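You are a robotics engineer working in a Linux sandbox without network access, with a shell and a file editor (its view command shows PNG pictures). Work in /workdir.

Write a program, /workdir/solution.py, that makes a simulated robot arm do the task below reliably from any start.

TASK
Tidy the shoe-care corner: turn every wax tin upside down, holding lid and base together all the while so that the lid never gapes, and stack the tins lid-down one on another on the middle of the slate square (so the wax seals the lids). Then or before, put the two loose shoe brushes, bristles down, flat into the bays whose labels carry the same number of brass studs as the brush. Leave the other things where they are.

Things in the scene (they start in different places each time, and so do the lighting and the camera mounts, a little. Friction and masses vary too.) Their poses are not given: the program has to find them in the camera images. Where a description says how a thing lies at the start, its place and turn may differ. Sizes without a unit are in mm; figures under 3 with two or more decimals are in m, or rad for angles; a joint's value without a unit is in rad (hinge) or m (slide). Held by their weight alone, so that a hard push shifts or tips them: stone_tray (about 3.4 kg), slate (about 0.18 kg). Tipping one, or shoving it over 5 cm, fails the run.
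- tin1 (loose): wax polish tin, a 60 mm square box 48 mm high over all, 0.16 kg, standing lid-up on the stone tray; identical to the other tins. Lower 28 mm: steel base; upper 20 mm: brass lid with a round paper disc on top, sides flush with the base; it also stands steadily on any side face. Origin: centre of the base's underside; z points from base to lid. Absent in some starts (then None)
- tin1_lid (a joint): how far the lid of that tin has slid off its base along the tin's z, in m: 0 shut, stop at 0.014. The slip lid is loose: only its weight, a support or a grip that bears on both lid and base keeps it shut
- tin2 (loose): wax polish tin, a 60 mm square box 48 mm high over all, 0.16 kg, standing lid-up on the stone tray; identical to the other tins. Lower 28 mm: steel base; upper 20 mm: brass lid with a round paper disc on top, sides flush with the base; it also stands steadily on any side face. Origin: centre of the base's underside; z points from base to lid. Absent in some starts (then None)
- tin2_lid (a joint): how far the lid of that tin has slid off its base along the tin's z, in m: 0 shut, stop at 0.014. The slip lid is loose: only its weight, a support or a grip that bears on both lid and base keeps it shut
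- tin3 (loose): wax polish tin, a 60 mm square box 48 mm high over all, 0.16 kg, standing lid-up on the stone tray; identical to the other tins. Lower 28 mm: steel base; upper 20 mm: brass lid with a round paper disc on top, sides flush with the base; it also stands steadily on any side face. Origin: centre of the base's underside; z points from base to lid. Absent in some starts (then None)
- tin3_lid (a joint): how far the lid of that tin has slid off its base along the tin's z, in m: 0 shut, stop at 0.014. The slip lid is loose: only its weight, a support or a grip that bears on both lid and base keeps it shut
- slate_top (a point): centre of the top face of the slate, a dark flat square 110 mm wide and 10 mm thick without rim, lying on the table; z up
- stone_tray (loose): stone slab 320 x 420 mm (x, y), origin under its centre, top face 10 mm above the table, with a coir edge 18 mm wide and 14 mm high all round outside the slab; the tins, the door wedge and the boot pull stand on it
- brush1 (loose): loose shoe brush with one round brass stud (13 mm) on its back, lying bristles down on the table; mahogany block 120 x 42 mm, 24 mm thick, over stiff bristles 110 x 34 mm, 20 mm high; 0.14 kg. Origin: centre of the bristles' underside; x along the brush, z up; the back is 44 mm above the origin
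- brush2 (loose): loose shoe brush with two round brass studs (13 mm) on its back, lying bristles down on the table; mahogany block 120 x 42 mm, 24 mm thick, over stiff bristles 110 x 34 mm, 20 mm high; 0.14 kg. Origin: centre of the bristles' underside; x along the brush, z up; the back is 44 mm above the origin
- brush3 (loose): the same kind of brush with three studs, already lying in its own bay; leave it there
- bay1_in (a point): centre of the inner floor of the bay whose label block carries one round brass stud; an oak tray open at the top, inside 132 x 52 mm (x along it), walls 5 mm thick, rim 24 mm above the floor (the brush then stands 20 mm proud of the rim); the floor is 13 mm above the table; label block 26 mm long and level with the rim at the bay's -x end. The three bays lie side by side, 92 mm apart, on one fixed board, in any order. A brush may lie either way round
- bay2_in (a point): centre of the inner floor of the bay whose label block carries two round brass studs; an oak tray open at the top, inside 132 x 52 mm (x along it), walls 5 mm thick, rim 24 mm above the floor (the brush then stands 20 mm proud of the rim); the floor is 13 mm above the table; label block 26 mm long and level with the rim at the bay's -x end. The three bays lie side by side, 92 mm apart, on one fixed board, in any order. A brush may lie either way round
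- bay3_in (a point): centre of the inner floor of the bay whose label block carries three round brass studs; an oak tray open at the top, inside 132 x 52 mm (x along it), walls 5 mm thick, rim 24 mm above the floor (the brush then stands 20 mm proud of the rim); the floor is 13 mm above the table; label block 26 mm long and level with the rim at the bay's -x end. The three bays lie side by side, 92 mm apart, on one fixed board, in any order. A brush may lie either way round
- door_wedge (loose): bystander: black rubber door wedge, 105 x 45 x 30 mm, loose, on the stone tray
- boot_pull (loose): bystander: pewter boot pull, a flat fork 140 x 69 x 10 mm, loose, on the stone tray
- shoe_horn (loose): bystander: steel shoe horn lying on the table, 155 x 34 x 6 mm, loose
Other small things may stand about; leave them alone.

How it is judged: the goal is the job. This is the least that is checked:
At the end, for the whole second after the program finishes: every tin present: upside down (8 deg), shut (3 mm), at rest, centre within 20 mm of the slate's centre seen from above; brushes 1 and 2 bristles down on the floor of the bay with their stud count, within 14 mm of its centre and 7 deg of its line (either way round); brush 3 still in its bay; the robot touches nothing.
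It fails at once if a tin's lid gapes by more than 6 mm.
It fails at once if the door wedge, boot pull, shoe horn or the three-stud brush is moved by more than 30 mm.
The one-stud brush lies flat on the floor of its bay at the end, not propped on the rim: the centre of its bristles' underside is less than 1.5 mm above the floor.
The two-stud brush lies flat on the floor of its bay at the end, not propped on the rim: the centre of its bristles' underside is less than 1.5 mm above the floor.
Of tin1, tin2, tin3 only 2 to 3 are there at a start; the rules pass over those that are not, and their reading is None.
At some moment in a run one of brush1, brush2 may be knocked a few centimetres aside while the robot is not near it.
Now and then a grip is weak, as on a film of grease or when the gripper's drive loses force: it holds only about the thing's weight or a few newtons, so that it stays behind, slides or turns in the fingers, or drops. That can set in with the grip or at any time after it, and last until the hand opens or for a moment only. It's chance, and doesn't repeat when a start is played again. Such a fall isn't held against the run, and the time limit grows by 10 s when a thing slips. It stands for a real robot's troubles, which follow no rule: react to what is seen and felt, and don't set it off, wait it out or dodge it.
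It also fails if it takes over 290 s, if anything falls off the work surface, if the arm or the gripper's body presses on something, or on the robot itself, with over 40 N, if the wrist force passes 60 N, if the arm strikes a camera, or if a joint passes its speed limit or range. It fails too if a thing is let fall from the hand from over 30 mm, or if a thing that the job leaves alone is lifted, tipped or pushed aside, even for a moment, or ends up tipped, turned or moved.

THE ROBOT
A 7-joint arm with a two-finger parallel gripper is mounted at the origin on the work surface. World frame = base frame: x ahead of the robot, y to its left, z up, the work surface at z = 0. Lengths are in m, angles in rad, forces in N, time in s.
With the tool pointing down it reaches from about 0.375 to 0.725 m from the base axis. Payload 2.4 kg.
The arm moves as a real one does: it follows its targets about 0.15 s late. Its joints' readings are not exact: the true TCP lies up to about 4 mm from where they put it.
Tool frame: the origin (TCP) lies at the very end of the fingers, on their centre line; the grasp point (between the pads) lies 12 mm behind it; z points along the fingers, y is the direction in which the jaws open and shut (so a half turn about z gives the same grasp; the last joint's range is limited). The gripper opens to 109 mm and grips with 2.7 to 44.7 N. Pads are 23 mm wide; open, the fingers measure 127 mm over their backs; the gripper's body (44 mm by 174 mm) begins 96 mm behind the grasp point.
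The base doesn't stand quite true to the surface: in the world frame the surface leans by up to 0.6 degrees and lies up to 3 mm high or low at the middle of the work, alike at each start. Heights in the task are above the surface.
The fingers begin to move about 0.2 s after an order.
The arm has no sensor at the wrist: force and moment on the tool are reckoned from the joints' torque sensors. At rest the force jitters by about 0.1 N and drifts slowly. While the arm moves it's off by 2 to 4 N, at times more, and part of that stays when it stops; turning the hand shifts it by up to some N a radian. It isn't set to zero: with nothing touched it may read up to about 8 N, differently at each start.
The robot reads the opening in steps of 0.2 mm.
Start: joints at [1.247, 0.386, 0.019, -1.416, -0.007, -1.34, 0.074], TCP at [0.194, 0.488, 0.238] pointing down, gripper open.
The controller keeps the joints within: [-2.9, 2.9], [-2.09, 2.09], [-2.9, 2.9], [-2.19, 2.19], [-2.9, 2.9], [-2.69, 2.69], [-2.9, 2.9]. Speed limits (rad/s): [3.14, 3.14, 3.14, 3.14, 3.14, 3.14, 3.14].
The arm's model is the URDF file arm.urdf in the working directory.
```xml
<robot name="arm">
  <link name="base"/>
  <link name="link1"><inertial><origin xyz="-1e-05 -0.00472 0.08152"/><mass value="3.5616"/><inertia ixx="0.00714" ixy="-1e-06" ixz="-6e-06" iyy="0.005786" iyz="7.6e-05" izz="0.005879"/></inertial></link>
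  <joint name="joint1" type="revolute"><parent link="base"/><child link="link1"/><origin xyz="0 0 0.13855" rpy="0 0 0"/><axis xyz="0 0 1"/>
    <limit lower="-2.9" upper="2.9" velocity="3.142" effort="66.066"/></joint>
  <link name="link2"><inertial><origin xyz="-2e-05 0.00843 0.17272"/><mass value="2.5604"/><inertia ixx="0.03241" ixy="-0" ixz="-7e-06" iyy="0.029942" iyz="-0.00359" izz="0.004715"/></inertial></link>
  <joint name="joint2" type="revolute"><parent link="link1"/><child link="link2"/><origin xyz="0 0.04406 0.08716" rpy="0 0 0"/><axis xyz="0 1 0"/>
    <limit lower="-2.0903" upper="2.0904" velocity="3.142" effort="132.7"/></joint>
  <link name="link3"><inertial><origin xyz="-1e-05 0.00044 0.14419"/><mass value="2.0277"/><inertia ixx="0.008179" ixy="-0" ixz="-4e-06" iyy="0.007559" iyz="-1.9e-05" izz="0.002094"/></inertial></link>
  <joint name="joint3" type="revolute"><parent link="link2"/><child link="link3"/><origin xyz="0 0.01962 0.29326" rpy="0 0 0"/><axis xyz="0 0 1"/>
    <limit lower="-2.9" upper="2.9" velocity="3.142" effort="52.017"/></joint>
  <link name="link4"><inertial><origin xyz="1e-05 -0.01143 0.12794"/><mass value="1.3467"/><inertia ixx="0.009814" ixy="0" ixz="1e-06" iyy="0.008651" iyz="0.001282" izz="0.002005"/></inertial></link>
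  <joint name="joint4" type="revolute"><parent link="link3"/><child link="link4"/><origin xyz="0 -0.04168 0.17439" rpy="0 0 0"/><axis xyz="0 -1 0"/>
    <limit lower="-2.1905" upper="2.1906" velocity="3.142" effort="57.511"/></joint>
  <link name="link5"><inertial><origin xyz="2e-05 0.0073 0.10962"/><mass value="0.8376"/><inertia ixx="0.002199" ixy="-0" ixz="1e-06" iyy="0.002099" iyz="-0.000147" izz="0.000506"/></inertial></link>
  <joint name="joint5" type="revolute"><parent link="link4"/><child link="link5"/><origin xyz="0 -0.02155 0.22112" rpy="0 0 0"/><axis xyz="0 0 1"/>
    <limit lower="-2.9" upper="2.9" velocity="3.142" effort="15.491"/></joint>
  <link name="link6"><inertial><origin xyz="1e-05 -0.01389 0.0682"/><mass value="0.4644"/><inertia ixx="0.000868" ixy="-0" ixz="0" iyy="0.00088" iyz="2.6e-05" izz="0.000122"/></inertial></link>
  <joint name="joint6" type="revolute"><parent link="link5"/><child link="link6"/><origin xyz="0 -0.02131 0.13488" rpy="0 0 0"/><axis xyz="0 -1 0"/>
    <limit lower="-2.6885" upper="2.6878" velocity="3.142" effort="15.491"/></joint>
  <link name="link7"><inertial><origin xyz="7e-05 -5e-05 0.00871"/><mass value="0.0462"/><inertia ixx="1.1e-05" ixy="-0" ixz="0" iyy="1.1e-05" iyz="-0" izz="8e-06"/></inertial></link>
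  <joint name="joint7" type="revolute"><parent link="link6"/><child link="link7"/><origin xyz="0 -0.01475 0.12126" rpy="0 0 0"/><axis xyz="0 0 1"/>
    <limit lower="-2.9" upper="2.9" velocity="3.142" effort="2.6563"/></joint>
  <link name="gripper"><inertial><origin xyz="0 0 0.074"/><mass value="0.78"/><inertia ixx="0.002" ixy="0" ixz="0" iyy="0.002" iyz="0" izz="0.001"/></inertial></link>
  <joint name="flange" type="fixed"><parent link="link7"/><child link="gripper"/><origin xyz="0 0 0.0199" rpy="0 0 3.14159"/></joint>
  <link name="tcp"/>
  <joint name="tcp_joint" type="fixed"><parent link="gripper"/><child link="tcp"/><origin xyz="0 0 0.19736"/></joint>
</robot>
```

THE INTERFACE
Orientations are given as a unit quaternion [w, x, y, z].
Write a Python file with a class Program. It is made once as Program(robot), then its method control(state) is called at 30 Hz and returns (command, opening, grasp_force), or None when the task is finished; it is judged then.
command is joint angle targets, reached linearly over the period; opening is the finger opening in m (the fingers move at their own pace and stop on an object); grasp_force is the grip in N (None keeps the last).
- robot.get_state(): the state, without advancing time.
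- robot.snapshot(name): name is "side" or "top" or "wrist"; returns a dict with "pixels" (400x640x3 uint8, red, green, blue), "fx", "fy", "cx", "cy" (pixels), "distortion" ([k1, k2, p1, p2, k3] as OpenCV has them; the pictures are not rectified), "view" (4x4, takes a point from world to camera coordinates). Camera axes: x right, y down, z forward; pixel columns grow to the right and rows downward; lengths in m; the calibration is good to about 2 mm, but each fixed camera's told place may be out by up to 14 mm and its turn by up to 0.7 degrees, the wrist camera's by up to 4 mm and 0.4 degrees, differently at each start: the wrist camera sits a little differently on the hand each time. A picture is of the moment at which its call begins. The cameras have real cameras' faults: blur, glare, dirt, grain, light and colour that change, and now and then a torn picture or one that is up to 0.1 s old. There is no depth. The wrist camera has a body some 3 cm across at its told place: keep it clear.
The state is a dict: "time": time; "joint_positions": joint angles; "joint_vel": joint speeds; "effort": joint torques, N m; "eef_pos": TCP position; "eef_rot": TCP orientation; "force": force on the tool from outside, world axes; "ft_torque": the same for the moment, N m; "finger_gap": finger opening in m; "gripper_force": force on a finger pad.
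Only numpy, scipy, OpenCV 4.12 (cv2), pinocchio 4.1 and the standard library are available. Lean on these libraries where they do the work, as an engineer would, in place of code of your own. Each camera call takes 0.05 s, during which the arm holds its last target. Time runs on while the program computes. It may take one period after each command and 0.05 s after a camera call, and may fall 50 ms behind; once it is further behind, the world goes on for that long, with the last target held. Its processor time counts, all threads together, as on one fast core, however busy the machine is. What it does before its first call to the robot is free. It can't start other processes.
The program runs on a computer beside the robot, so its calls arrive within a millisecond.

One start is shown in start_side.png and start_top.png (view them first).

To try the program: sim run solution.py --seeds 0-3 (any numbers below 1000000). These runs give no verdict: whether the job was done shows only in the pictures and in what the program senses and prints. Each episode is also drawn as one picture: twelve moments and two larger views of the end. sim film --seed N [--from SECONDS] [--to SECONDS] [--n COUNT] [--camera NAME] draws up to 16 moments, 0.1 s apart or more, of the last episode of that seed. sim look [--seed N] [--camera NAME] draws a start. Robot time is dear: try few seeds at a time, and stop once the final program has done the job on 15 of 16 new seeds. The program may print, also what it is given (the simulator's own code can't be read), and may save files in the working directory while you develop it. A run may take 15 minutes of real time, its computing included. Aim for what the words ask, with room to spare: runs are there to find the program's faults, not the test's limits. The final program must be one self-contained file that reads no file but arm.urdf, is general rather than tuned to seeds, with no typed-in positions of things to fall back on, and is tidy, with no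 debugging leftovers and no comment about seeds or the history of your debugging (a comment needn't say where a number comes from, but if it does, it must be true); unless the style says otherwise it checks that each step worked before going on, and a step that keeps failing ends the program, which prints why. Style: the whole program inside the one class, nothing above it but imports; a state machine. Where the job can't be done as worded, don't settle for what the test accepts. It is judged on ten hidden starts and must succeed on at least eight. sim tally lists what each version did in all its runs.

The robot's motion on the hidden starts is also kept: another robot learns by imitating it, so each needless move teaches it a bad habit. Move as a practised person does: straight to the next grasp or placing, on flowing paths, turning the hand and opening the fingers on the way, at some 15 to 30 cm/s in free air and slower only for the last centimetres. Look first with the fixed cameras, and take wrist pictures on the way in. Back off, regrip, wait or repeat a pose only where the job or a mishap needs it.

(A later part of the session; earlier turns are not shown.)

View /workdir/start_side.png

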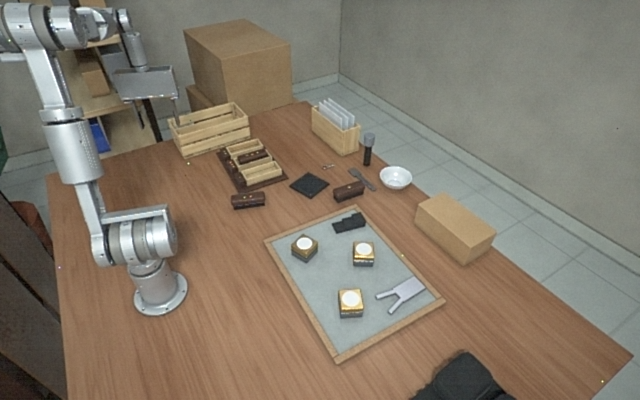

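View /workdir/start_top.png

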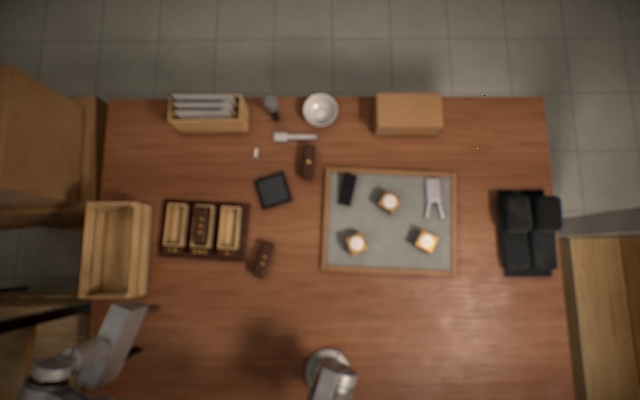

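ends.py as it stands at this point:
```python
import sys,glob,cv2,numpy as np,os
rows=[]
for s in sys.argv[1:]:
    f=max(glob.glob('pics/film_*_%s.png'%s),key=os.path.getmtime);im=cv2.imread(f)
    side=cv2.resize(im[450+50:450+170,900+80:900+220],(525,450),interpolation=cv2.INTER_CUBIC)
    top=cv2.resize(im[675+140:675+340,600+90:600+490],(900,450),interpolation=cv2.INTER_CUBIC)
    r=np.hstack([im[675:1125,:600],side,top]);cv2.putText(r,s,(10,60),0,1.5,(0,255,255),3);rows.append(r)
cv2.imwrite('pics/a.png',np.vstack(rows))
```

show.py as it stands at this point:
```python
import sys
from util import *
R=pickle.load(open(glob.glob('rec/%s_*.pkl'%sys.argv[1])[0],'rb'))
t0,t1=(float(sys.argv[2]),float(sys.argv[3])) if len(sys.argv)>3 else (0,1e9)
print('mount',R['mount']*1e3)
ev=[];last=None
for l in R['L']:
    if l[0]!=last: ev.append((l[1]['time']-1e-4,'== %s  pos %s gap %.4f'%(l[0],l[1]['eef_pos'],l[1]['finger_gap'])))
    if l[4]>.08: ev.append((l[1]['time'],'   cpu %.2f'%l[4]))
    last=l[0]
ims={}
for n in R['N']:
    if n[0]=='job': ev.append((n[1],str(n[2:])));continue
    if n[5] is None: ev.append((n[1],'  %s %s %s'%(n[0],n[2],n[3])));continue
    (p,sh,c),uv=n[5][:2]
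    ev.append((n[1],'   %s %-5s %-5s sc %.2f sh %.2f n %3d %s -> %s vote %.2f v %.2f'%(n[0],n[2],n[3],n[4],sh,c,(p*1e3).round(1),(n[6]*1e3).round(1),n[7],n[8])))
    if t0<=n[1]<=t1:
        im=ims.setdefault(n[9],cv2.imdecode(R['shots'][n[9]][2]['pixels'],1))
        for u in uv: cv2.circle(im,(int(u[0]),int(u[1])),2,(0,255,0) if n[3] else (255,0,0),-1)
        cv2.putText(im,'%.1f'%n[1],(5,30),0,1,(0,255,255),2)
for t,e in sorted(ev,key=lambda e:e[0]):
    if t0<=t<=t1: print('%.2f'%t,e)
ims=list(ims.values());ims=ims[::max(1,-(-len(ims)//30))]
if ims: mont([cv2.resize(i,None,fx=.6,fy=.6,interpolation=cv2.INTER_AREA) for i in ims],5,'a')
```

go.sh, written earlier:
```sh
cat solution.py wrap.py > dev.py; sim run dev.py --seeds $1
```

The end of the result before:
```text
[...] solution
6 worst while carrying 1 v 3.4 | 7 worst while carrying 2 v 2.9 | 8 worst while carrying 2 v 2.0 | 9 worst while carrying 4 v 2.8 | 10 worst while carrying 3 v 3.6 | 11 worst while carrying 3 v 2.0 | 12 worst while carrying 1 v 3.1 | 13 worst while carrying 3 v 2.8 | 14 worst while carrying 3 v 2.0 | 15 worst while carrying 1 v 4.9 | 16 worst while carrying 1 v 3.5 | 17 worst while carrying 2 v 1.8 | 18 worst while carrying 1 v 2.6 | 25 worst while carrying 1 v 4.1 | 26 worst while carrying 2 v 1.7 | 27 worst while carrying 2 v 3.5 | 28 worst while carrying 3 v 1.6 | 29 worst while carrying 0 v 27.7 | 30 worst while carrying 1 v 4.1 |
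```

```bash
cd /workdir && md5sum solution.py; sim run solution.py --seeds 400-403 | grep -v drawn; python ends.py 400 401 402 403
```

View /workdir/pics/a.png

```text
756262d0168669fd12afec702b9a918c  solution.py
seed 400: ran (46.27 s, 2.65 s of it while the program computed)
  peaks (forces smoothed over 0.04 s; joint_speed as a share of its limit): {'wrist_N': 8.01, 'joint_speed': 0.38}
  printed:
    15.5 s: the brush is not seen in its place.
    20.9 s: the brush was not gripped well.
    26.4 s: the brush was not gripped well.
    31.8 s: the brush was not gripped well.
    37.3 s: the brush was not gripped well.
    42.8 s: the brush was not gripped well.
    Stopped: a brush could not be put in its place in 6 tries.
seed 401: ran (55.54 s, 1.48 s of it while the program computed)
  peaks (forces smoothed over 0.04 s; joint_speed as a share of its limit): {'wrist_N': 8.82, 'joint_speed': 0.84}
  printed:
    47.9 s: the tin is held too weakly.
    Done: 3 tins stacked lid-down, both brushes in their bays.
seed 402: ran (55.34 s, 1.43 s of it while the program computed)
  peaks (forces smoothed over 0.04 s; joint_speed as a share of its limit): {'wrist_N': 8.76, 'joint_speed': 0.86}
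  printed:
    47.8 s: the tin is held too weakly.
    Done: 3 tins stacked lid-down, both brushes in their bays.
seed 403: ran (51.62 s, 1.57 s of it while the program computed)
  peaks (forces smoothed over 0.04 s; joint_speed as a share of its limit): {'wrist_N': 5.87, 'joint_speed': 0.85}
  printed:
    Done: 3 tins stacked lid-down, both brushes in their bays.
4 run
```

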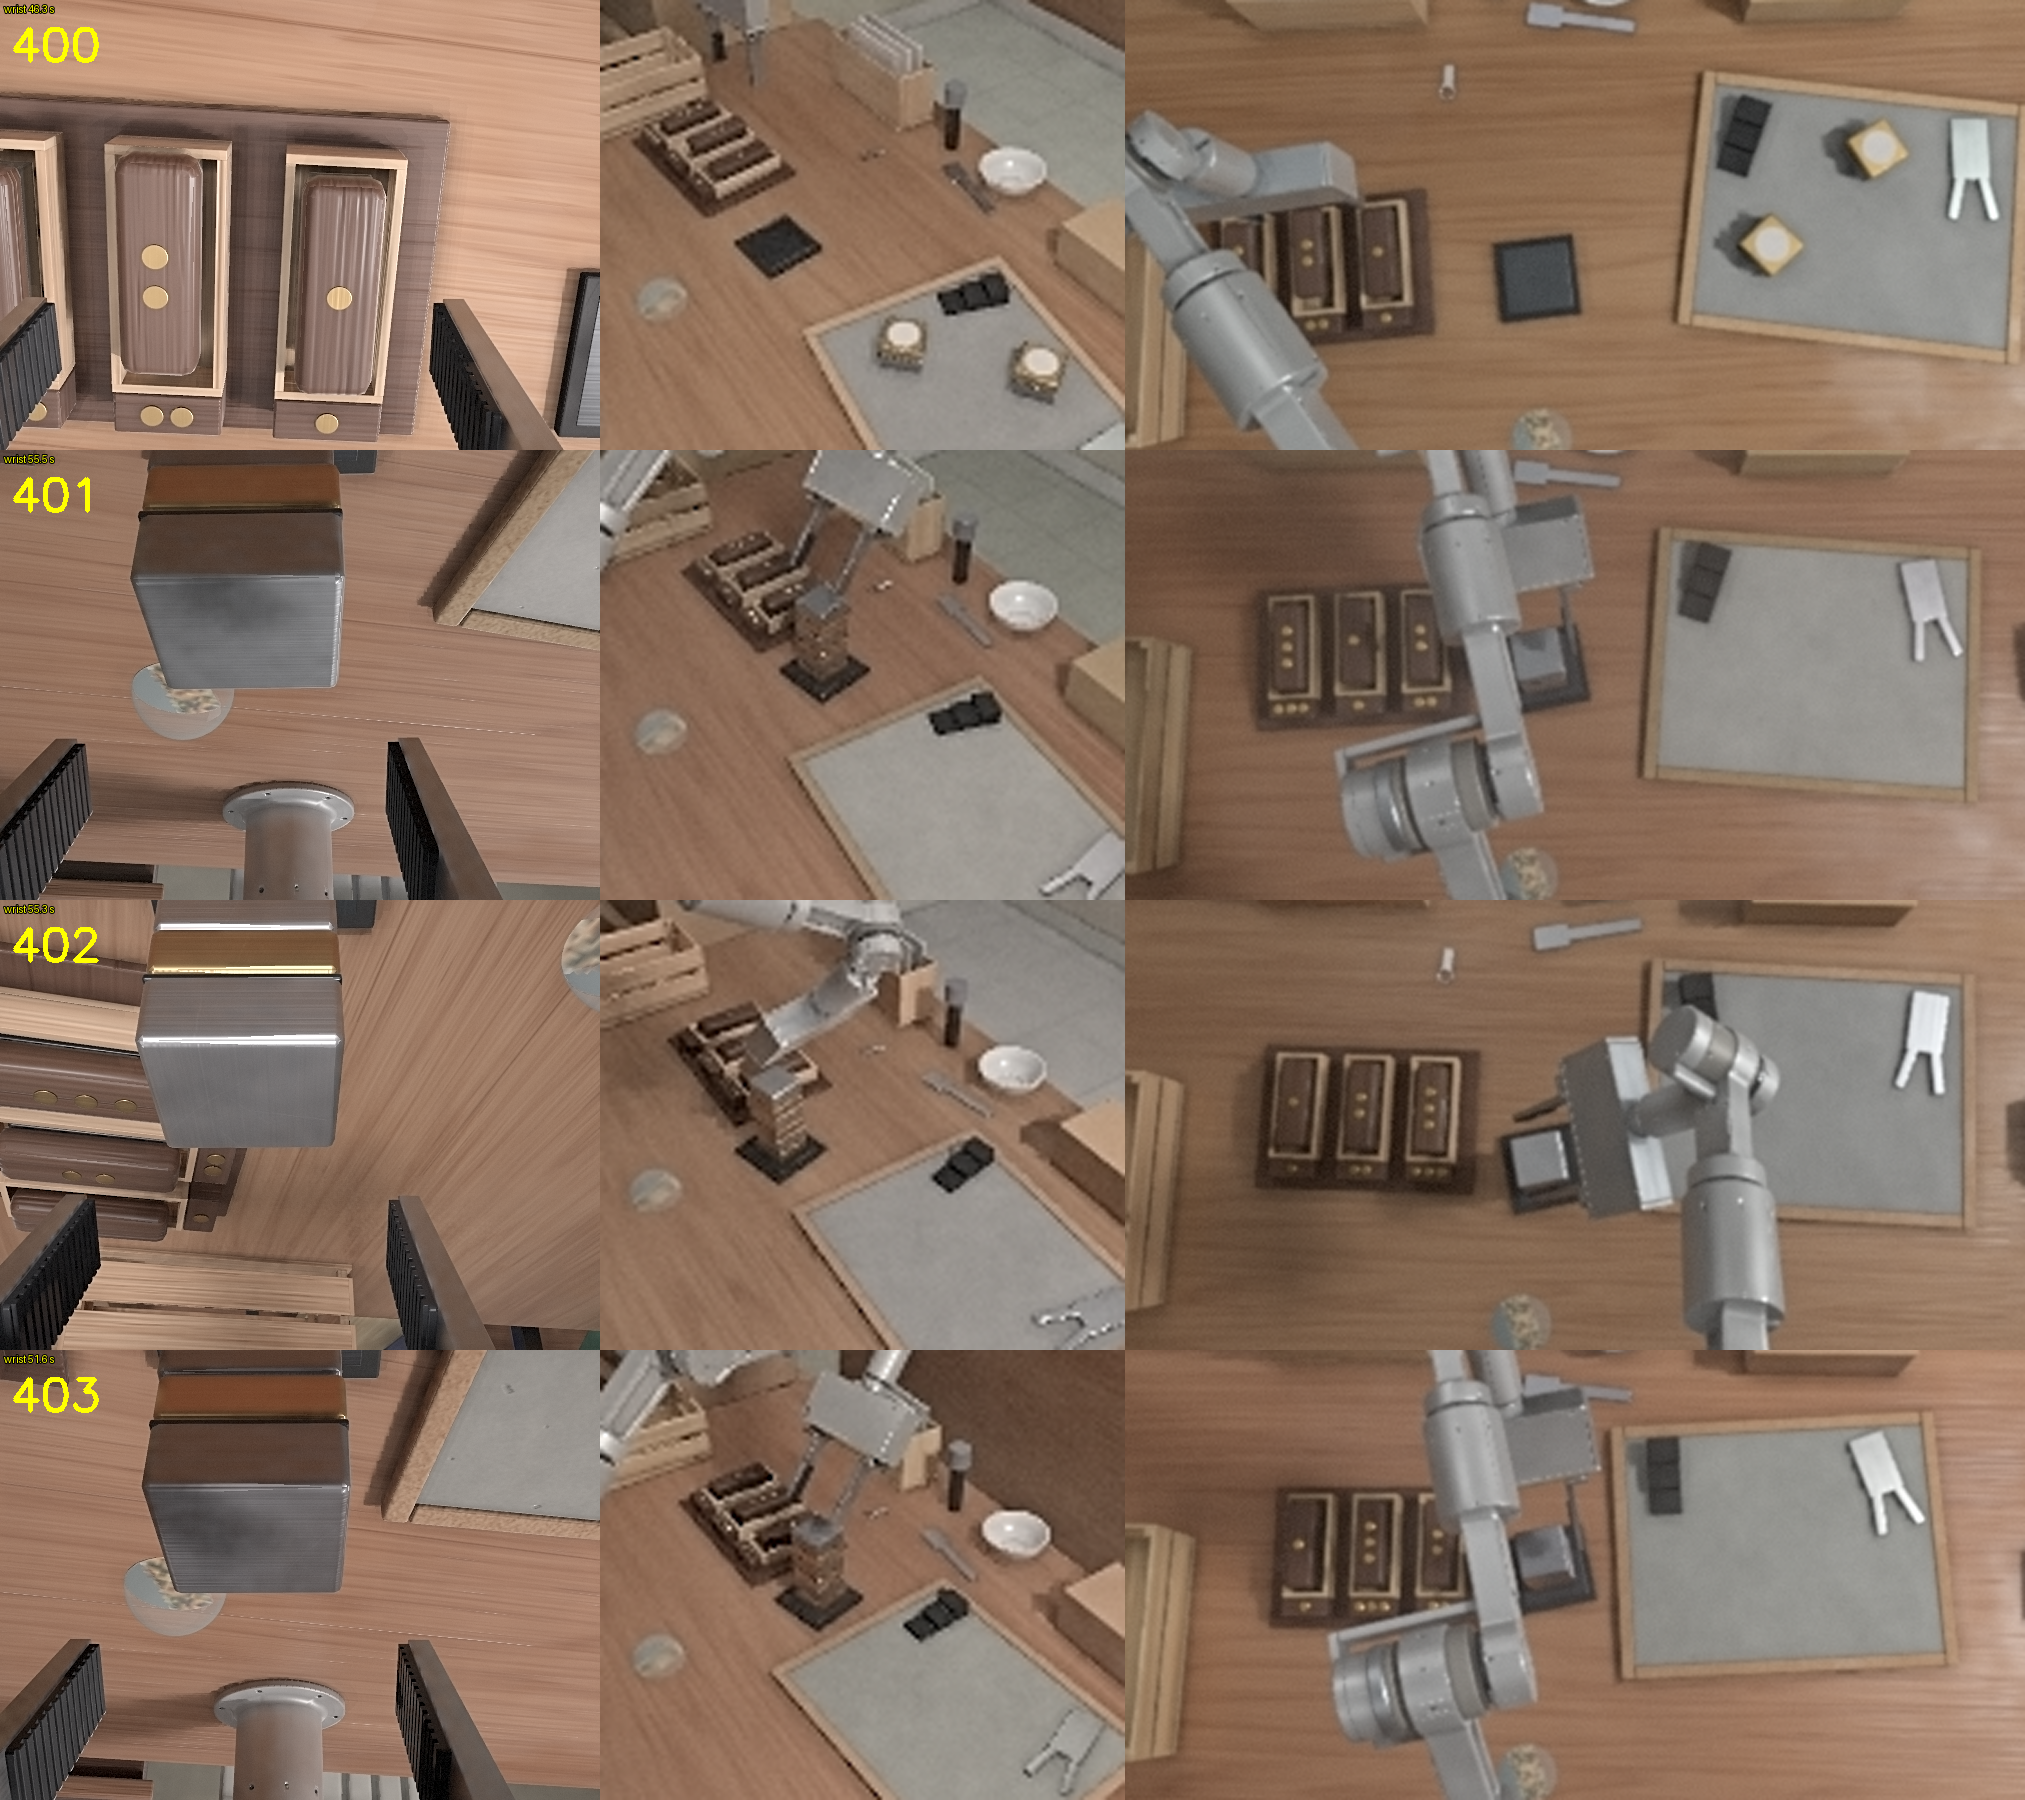

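```bash
cd /workdir && sim film --seed 400 --from 12.5 --to 21 --n 16 --camera wrist; cp pics/$(ls -t pics | head -1) pics/b.png; sh go.sh 400 | grep -v drawn; python show.py 31 2 21.5 | grep -v "hold brush True"; python show.py 31 12.5 21.5 >/dev/null
```

View /workdir/pics/a.png

View /workdir/pics/b.png

```text
picture: /workdir/pics/part_11_400.png
seed 400: stopped at 44.21 s: the force at the wrist passed 60 N (44.21 s, 1.81 s of it while the program computed)
  peaks (forces smoothed over 0.04 s; joint_speed as a share of its limit): {'wrist_N': 60.74, 'joint_speed': 0.38}
  printed:
    14.9 s: the brush is not seen in its place.
    20.3 s: the brush was not gripped well.
    25.8 s: the brush was not gripped well.
    31.3 s: the brush was not gripped well.
    40.5 s: the brush is held too weakly.
    44.1 s: the brush met something before it reached its support.
    rec/31_40.pkl
1 run
mount [-1.6806  1.2903 -0.9103]
2.08    sight board True  sc 0.33 sh 0.85 n  61 [482.6 421.6  55. ] -> [482.6 421.6   0.   55. ] vote 0.61 v 0.27
2.30    sight board True  sc 0.00 sh 0.91 n 103 [480.5 425.3  59.7] -> [480.5 425.3   0.   59.7] vote 1.38 v 0.27
2.52    sight board True  sc 0.00 sh 0.90 n 164 [480.  427.6  65.8] -> [480.3 426.5   0.   63. ] vote 2.48 v 0.26
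3.10    sight slate True  sc 0.65 sh 1.00 n  38 [450.7 131.6  76.7] -> [450.7 131.6   0.   76.7] vote 0.00 v 0.28
3.32    sight slate True  sc 0.00 sh 1.00 n  54 [450.5 131.4  80.6] -> [450.6 131.5   0.   78.5] vote 0.00 v 0.32
3.53    sight slate True  sc 0.00 sh 1.00 n  48 [450.  132.2  74.9] -> [450.4 131.7   0.   77.4] vote 0.00 v 0.33
3.75    sight slate True  sc 0.00 sh 1.00 n  21 [449.9 131.8  84.6] -> [450.3 131.8   0.   79.3] vote 0.00 v 0.29
3.97    sight brush True  sc 0.00 sh 0.91 n  47 [ 630.8  -12.3 2799.4] -> [ 630.8  -12.3    0.  2799.4] vote 0.59 v 0.26
4.18    sight brush True  sc 0.00 sh 0.96 n  54 [ 630.7  -11.7 2810.9] -> [ 630.7  -12.     0.  2806.1] vote 1.25 v 0.20
4.40    sight brush True  sc 0.00 sh 0.93 n  56 [ 630.4  -11.  2831.9] -> [ 630.6  -11.5    0.  2818.4] vote 1.94 v 0.15
4.52    sight brush True  sc 0.00 sh 0.93 n  56 [ 630.3  -10.7 2845.4] -> [ 630.5  -11.2    0.  2828.9] vote 2.66 v 0.12
4.73    sight brush True  sc 0.00 sh 0.93 n  56 [ 630.   -10.8 2846. ] -> [ 630.3  -11.1    0.  2834.2] vote 3.22 v 0.14
4.95    sight brush True  sc 0.00 sh 0.94 n  47 [ 629.9  -10.8 2845.7] -> [ 630.1  -10.9    0.  2841. ] vote 3.74 v 0.09
5.27 == grasp  pos [ 0.6302 -0.0113  0.0369] gap 0.0679
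5.73 == carry  pos [ 0.6302 -0.011   0.0331] gap 0.0418
5.73    seat brush True  sc 0.00 sh 0.91 n  32 [-0.5] -> [-0.5 -0.  -0. ] vote 0.00 v 34.85
7.72    sight board True  sc 0.00 sh 0.92 n  64 [478.4 427.2  93.8] -> [479.3 426.9   0.   79.4] vote 2.48 v 0.21
7.93    sight board True  sc 0.00 sh 0.67 n  70 [482.3 427.9  62.8] -> [481.6 427.5   0.   62.9] vote 2.48 v 0.13
8.15    sight board True  sc 0.00 sh 0.71 n  75 [482.3 427.1  59.2] -> [482.1 427.2   0.   60.5] vote 2.48 v 0.04
9.17 == release  pos [0.4885 0.3352 0.0447] gap 0.0418
9.53 == approach  pos [0.4885 0.3353 0.0444] gap 0.0602
9.53    sight board True  sc 0.00 sh 0.66 n  65 [481.7 427.3  54.5] -> [481.9 427.3   0.   56.6] vote 2.48 v 0.00
9.53    sight brush True  sc 0.00 sh 0.88 n  43 [ 488.8  334.6 3218.5] -> [ 488.8  334.6   13.  3218.5] vote 4.36 v 0.00
9.53 ('offset', np.True_, array([ 1.7, -0.9]))
9.53 ('brush', 'bay', array([0.288, 0.33 , 0.   , 0.262]), array([15.,  3.,  0.]))
10.78    sight brush True  sc 0.00 sh 0.86 n  42 [292.8 342.9 338.1] -> [292.8 342.9   0.  338.1] vote 0.60 v 0.26
11.00    sight brush True  sc 0.00 sh 0.79 n  56 [290.3 343.1 348.9] -> [291.3 343.    0.  344.7] vote 0.94 v 0.18
11.18    sight brush True  sc 0.00 sh 0.82 n  51 [269.6 335.9 362.2] -> [269.6 335.9   0.  362.2] vote 1.29 v 0.12
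11.40    sight brush True  sc 0.00 sh 0.89 n  47 [269.4 335.7 352.6] -> [269.5 335.8   0.  357.6] vote 1.64 v 0.14
11.62    sight brush True  sc 0.00 sh 0.91 n  47 [269.8 335.5 349.2] -> [269.6 335.6   0.  353.8] vote 2.10 v 0.11
11.90 == grasp  pos [0.2701 0.3369 0.0389] gap 0.0679
12.37 == carry  pos [0.27   0.3357 0.0331] gap 0.0418
12.37    seat brush True  sc 0.00 sh 0.66 n  32 [-0.3] -> [-0.3 -0.  -0. ] vote 0.00 v 34.97
13.27    sight board True  sc 0.00 sh 0.89 n  56 [480.7 426.7  60.4] -> [481.8 427.2   0.   56.5] vote 3.12 v 0.27
13.48    sight board True  sc 0.00 sh 0.84 n 100 [479.9 426.6  55.6] -> [481.8 427.2   0.   56.5] vote 3.68 v 0.29
13.70    sight board True  sc 0.00 sh 0.90 n 119 [477.8 426.7  69.3] -> [481.9 427.3   0.   56.4] vote 4.26 v 0.23
13.92    sight board True  sc 0.00 sh 0.94 n 128 [481.9 427.   62.9] -> [481.9 427.2   0.   57. ] vote 4.26 v 0.13
14.40 == release  pos [0.4811 0.4287 0.0509] gap 0.0418
14.77    sight board True  sc 0.00 sh 0.85 n 106 [481.2 427.2  55.7] -> [481.6 427.2   0.   56.5] vote 4.26 v 0.02
14.77    sight brush True  sc 0.00 sh 0.82 n  49 [499.6 429.4  63. ] -> [499.6 429.4  13.   63. ] vote 2.49 v 0.02
14.77 ('offset', np.False_, array([18.1,  1.1]))
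14.85    sight board True  sc 0.00 sh 0.87 n  97 [480.4 426.9  59.9] -> [481.2 427.1   0.   57.3] vote 4.26 v 0.02
14.85    sight brush True  sc 0.00 sh 0.80 n  49 [499.6 429.4  64.3] -> [499.6 429.4  13.   63.7] vote 2.88 v 0.02
14.85 ('offset', np.False_, array([18.4,  1.2]))
14.93 == recover  pos [0.4848 0.4253 0.0503] gap 0.0677
14.93    sight board True  sc 0.00 sh 0.92 n 101 [480.5 427.   59.6] -> [481.  427.1   0.   57.6] vote 4.26 v 0.02
14.93    sight brush True  sc 0.00 sh 0.65 n  48 [499.4 429.1 168.2] -> [499.6 429.4  13.   63.7] vote 2.88 v 0.02
14.93 ('offset', np.False_, array([18.6,  1.2]))
15.98    cpu 0.15
15.98    ident brush True  sc 0.00 sh 0.00 n   0 [481.2 429.2  20.   74. ] -> [481.2 429.2  20.   74. ] vote 0.00 v 0.00
17.00 == approach  pos [0.5184 0.3781 0.1733] gap 0.1089
17.00    cpu 0.16
17.00    ident brush True  sc 0.00 sh 0.00 n   0 [498.7 430.9  10.   74.8] -> [498.7 430.9  10.   74.8] vote 0.00 v 0.00
17.00 ('brush', 'spot', array([0.499, 0.428, 0.038, 0.075]), array([ 4., 20.,  0.]))
17.19    sight brush True  sc 0.00 sh 0.64 n  56 [509.3 425.2 122.8] -> [509.3 425.2  38.2 122.8] vote 3.17 v 0.00
17.41    sight brush True  sc 0.00 sh 0.70 n  56 [509.1 424.9 129.8] -> [509.2 425.1  38.2 125. ] vote 3.46 v 0.08
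17.62    sight brush True  sc 0.00 sh 0.71 n  56 [508.8 427.3 144.9] -> [509.1 425.5  38.2 128.6] vote 3.74 v 0.14
17.77    sight brush True  sc 0.00 sh 0.71 n  56 [489.7 426.1  76.5] -> [509.1 425.5  38.2 128.6] vote 3.96 v 0.14
17.99    sight brush True  sc 0.00 sh 0.68 n  56 [509.2 429.1 114.6] -> [509.1 425.5  38.2 128.6] vote 4.18 v 0.14
18.21    sight brush True  sc 0.00 sh 0.82 n  44 [491.6 426.9  43.5] -> [509.2 426.   38.2 122.5] vote 4.31 v 0.10
18.49 == grasp  pos [0.5101 0.4248 0.0766] gap 0.0830
19.66    seat brush True  sc 0.00 sh 0.60 n  25 [-4.4] -> [-4.4 -0.  -0. ] vote 0.00 v 0.00
20.34 == recover  pos [0.5092 0.4261 0.0712] gap 0.0577
21.38    cpu 0.17
21.38    ident brush True  sc 0.00 sh 0.00 n   0 [488.8 429.7  37.   79.2] -> [488.8 429.7  37.   79.2] vote 0.00 v 0.00
```

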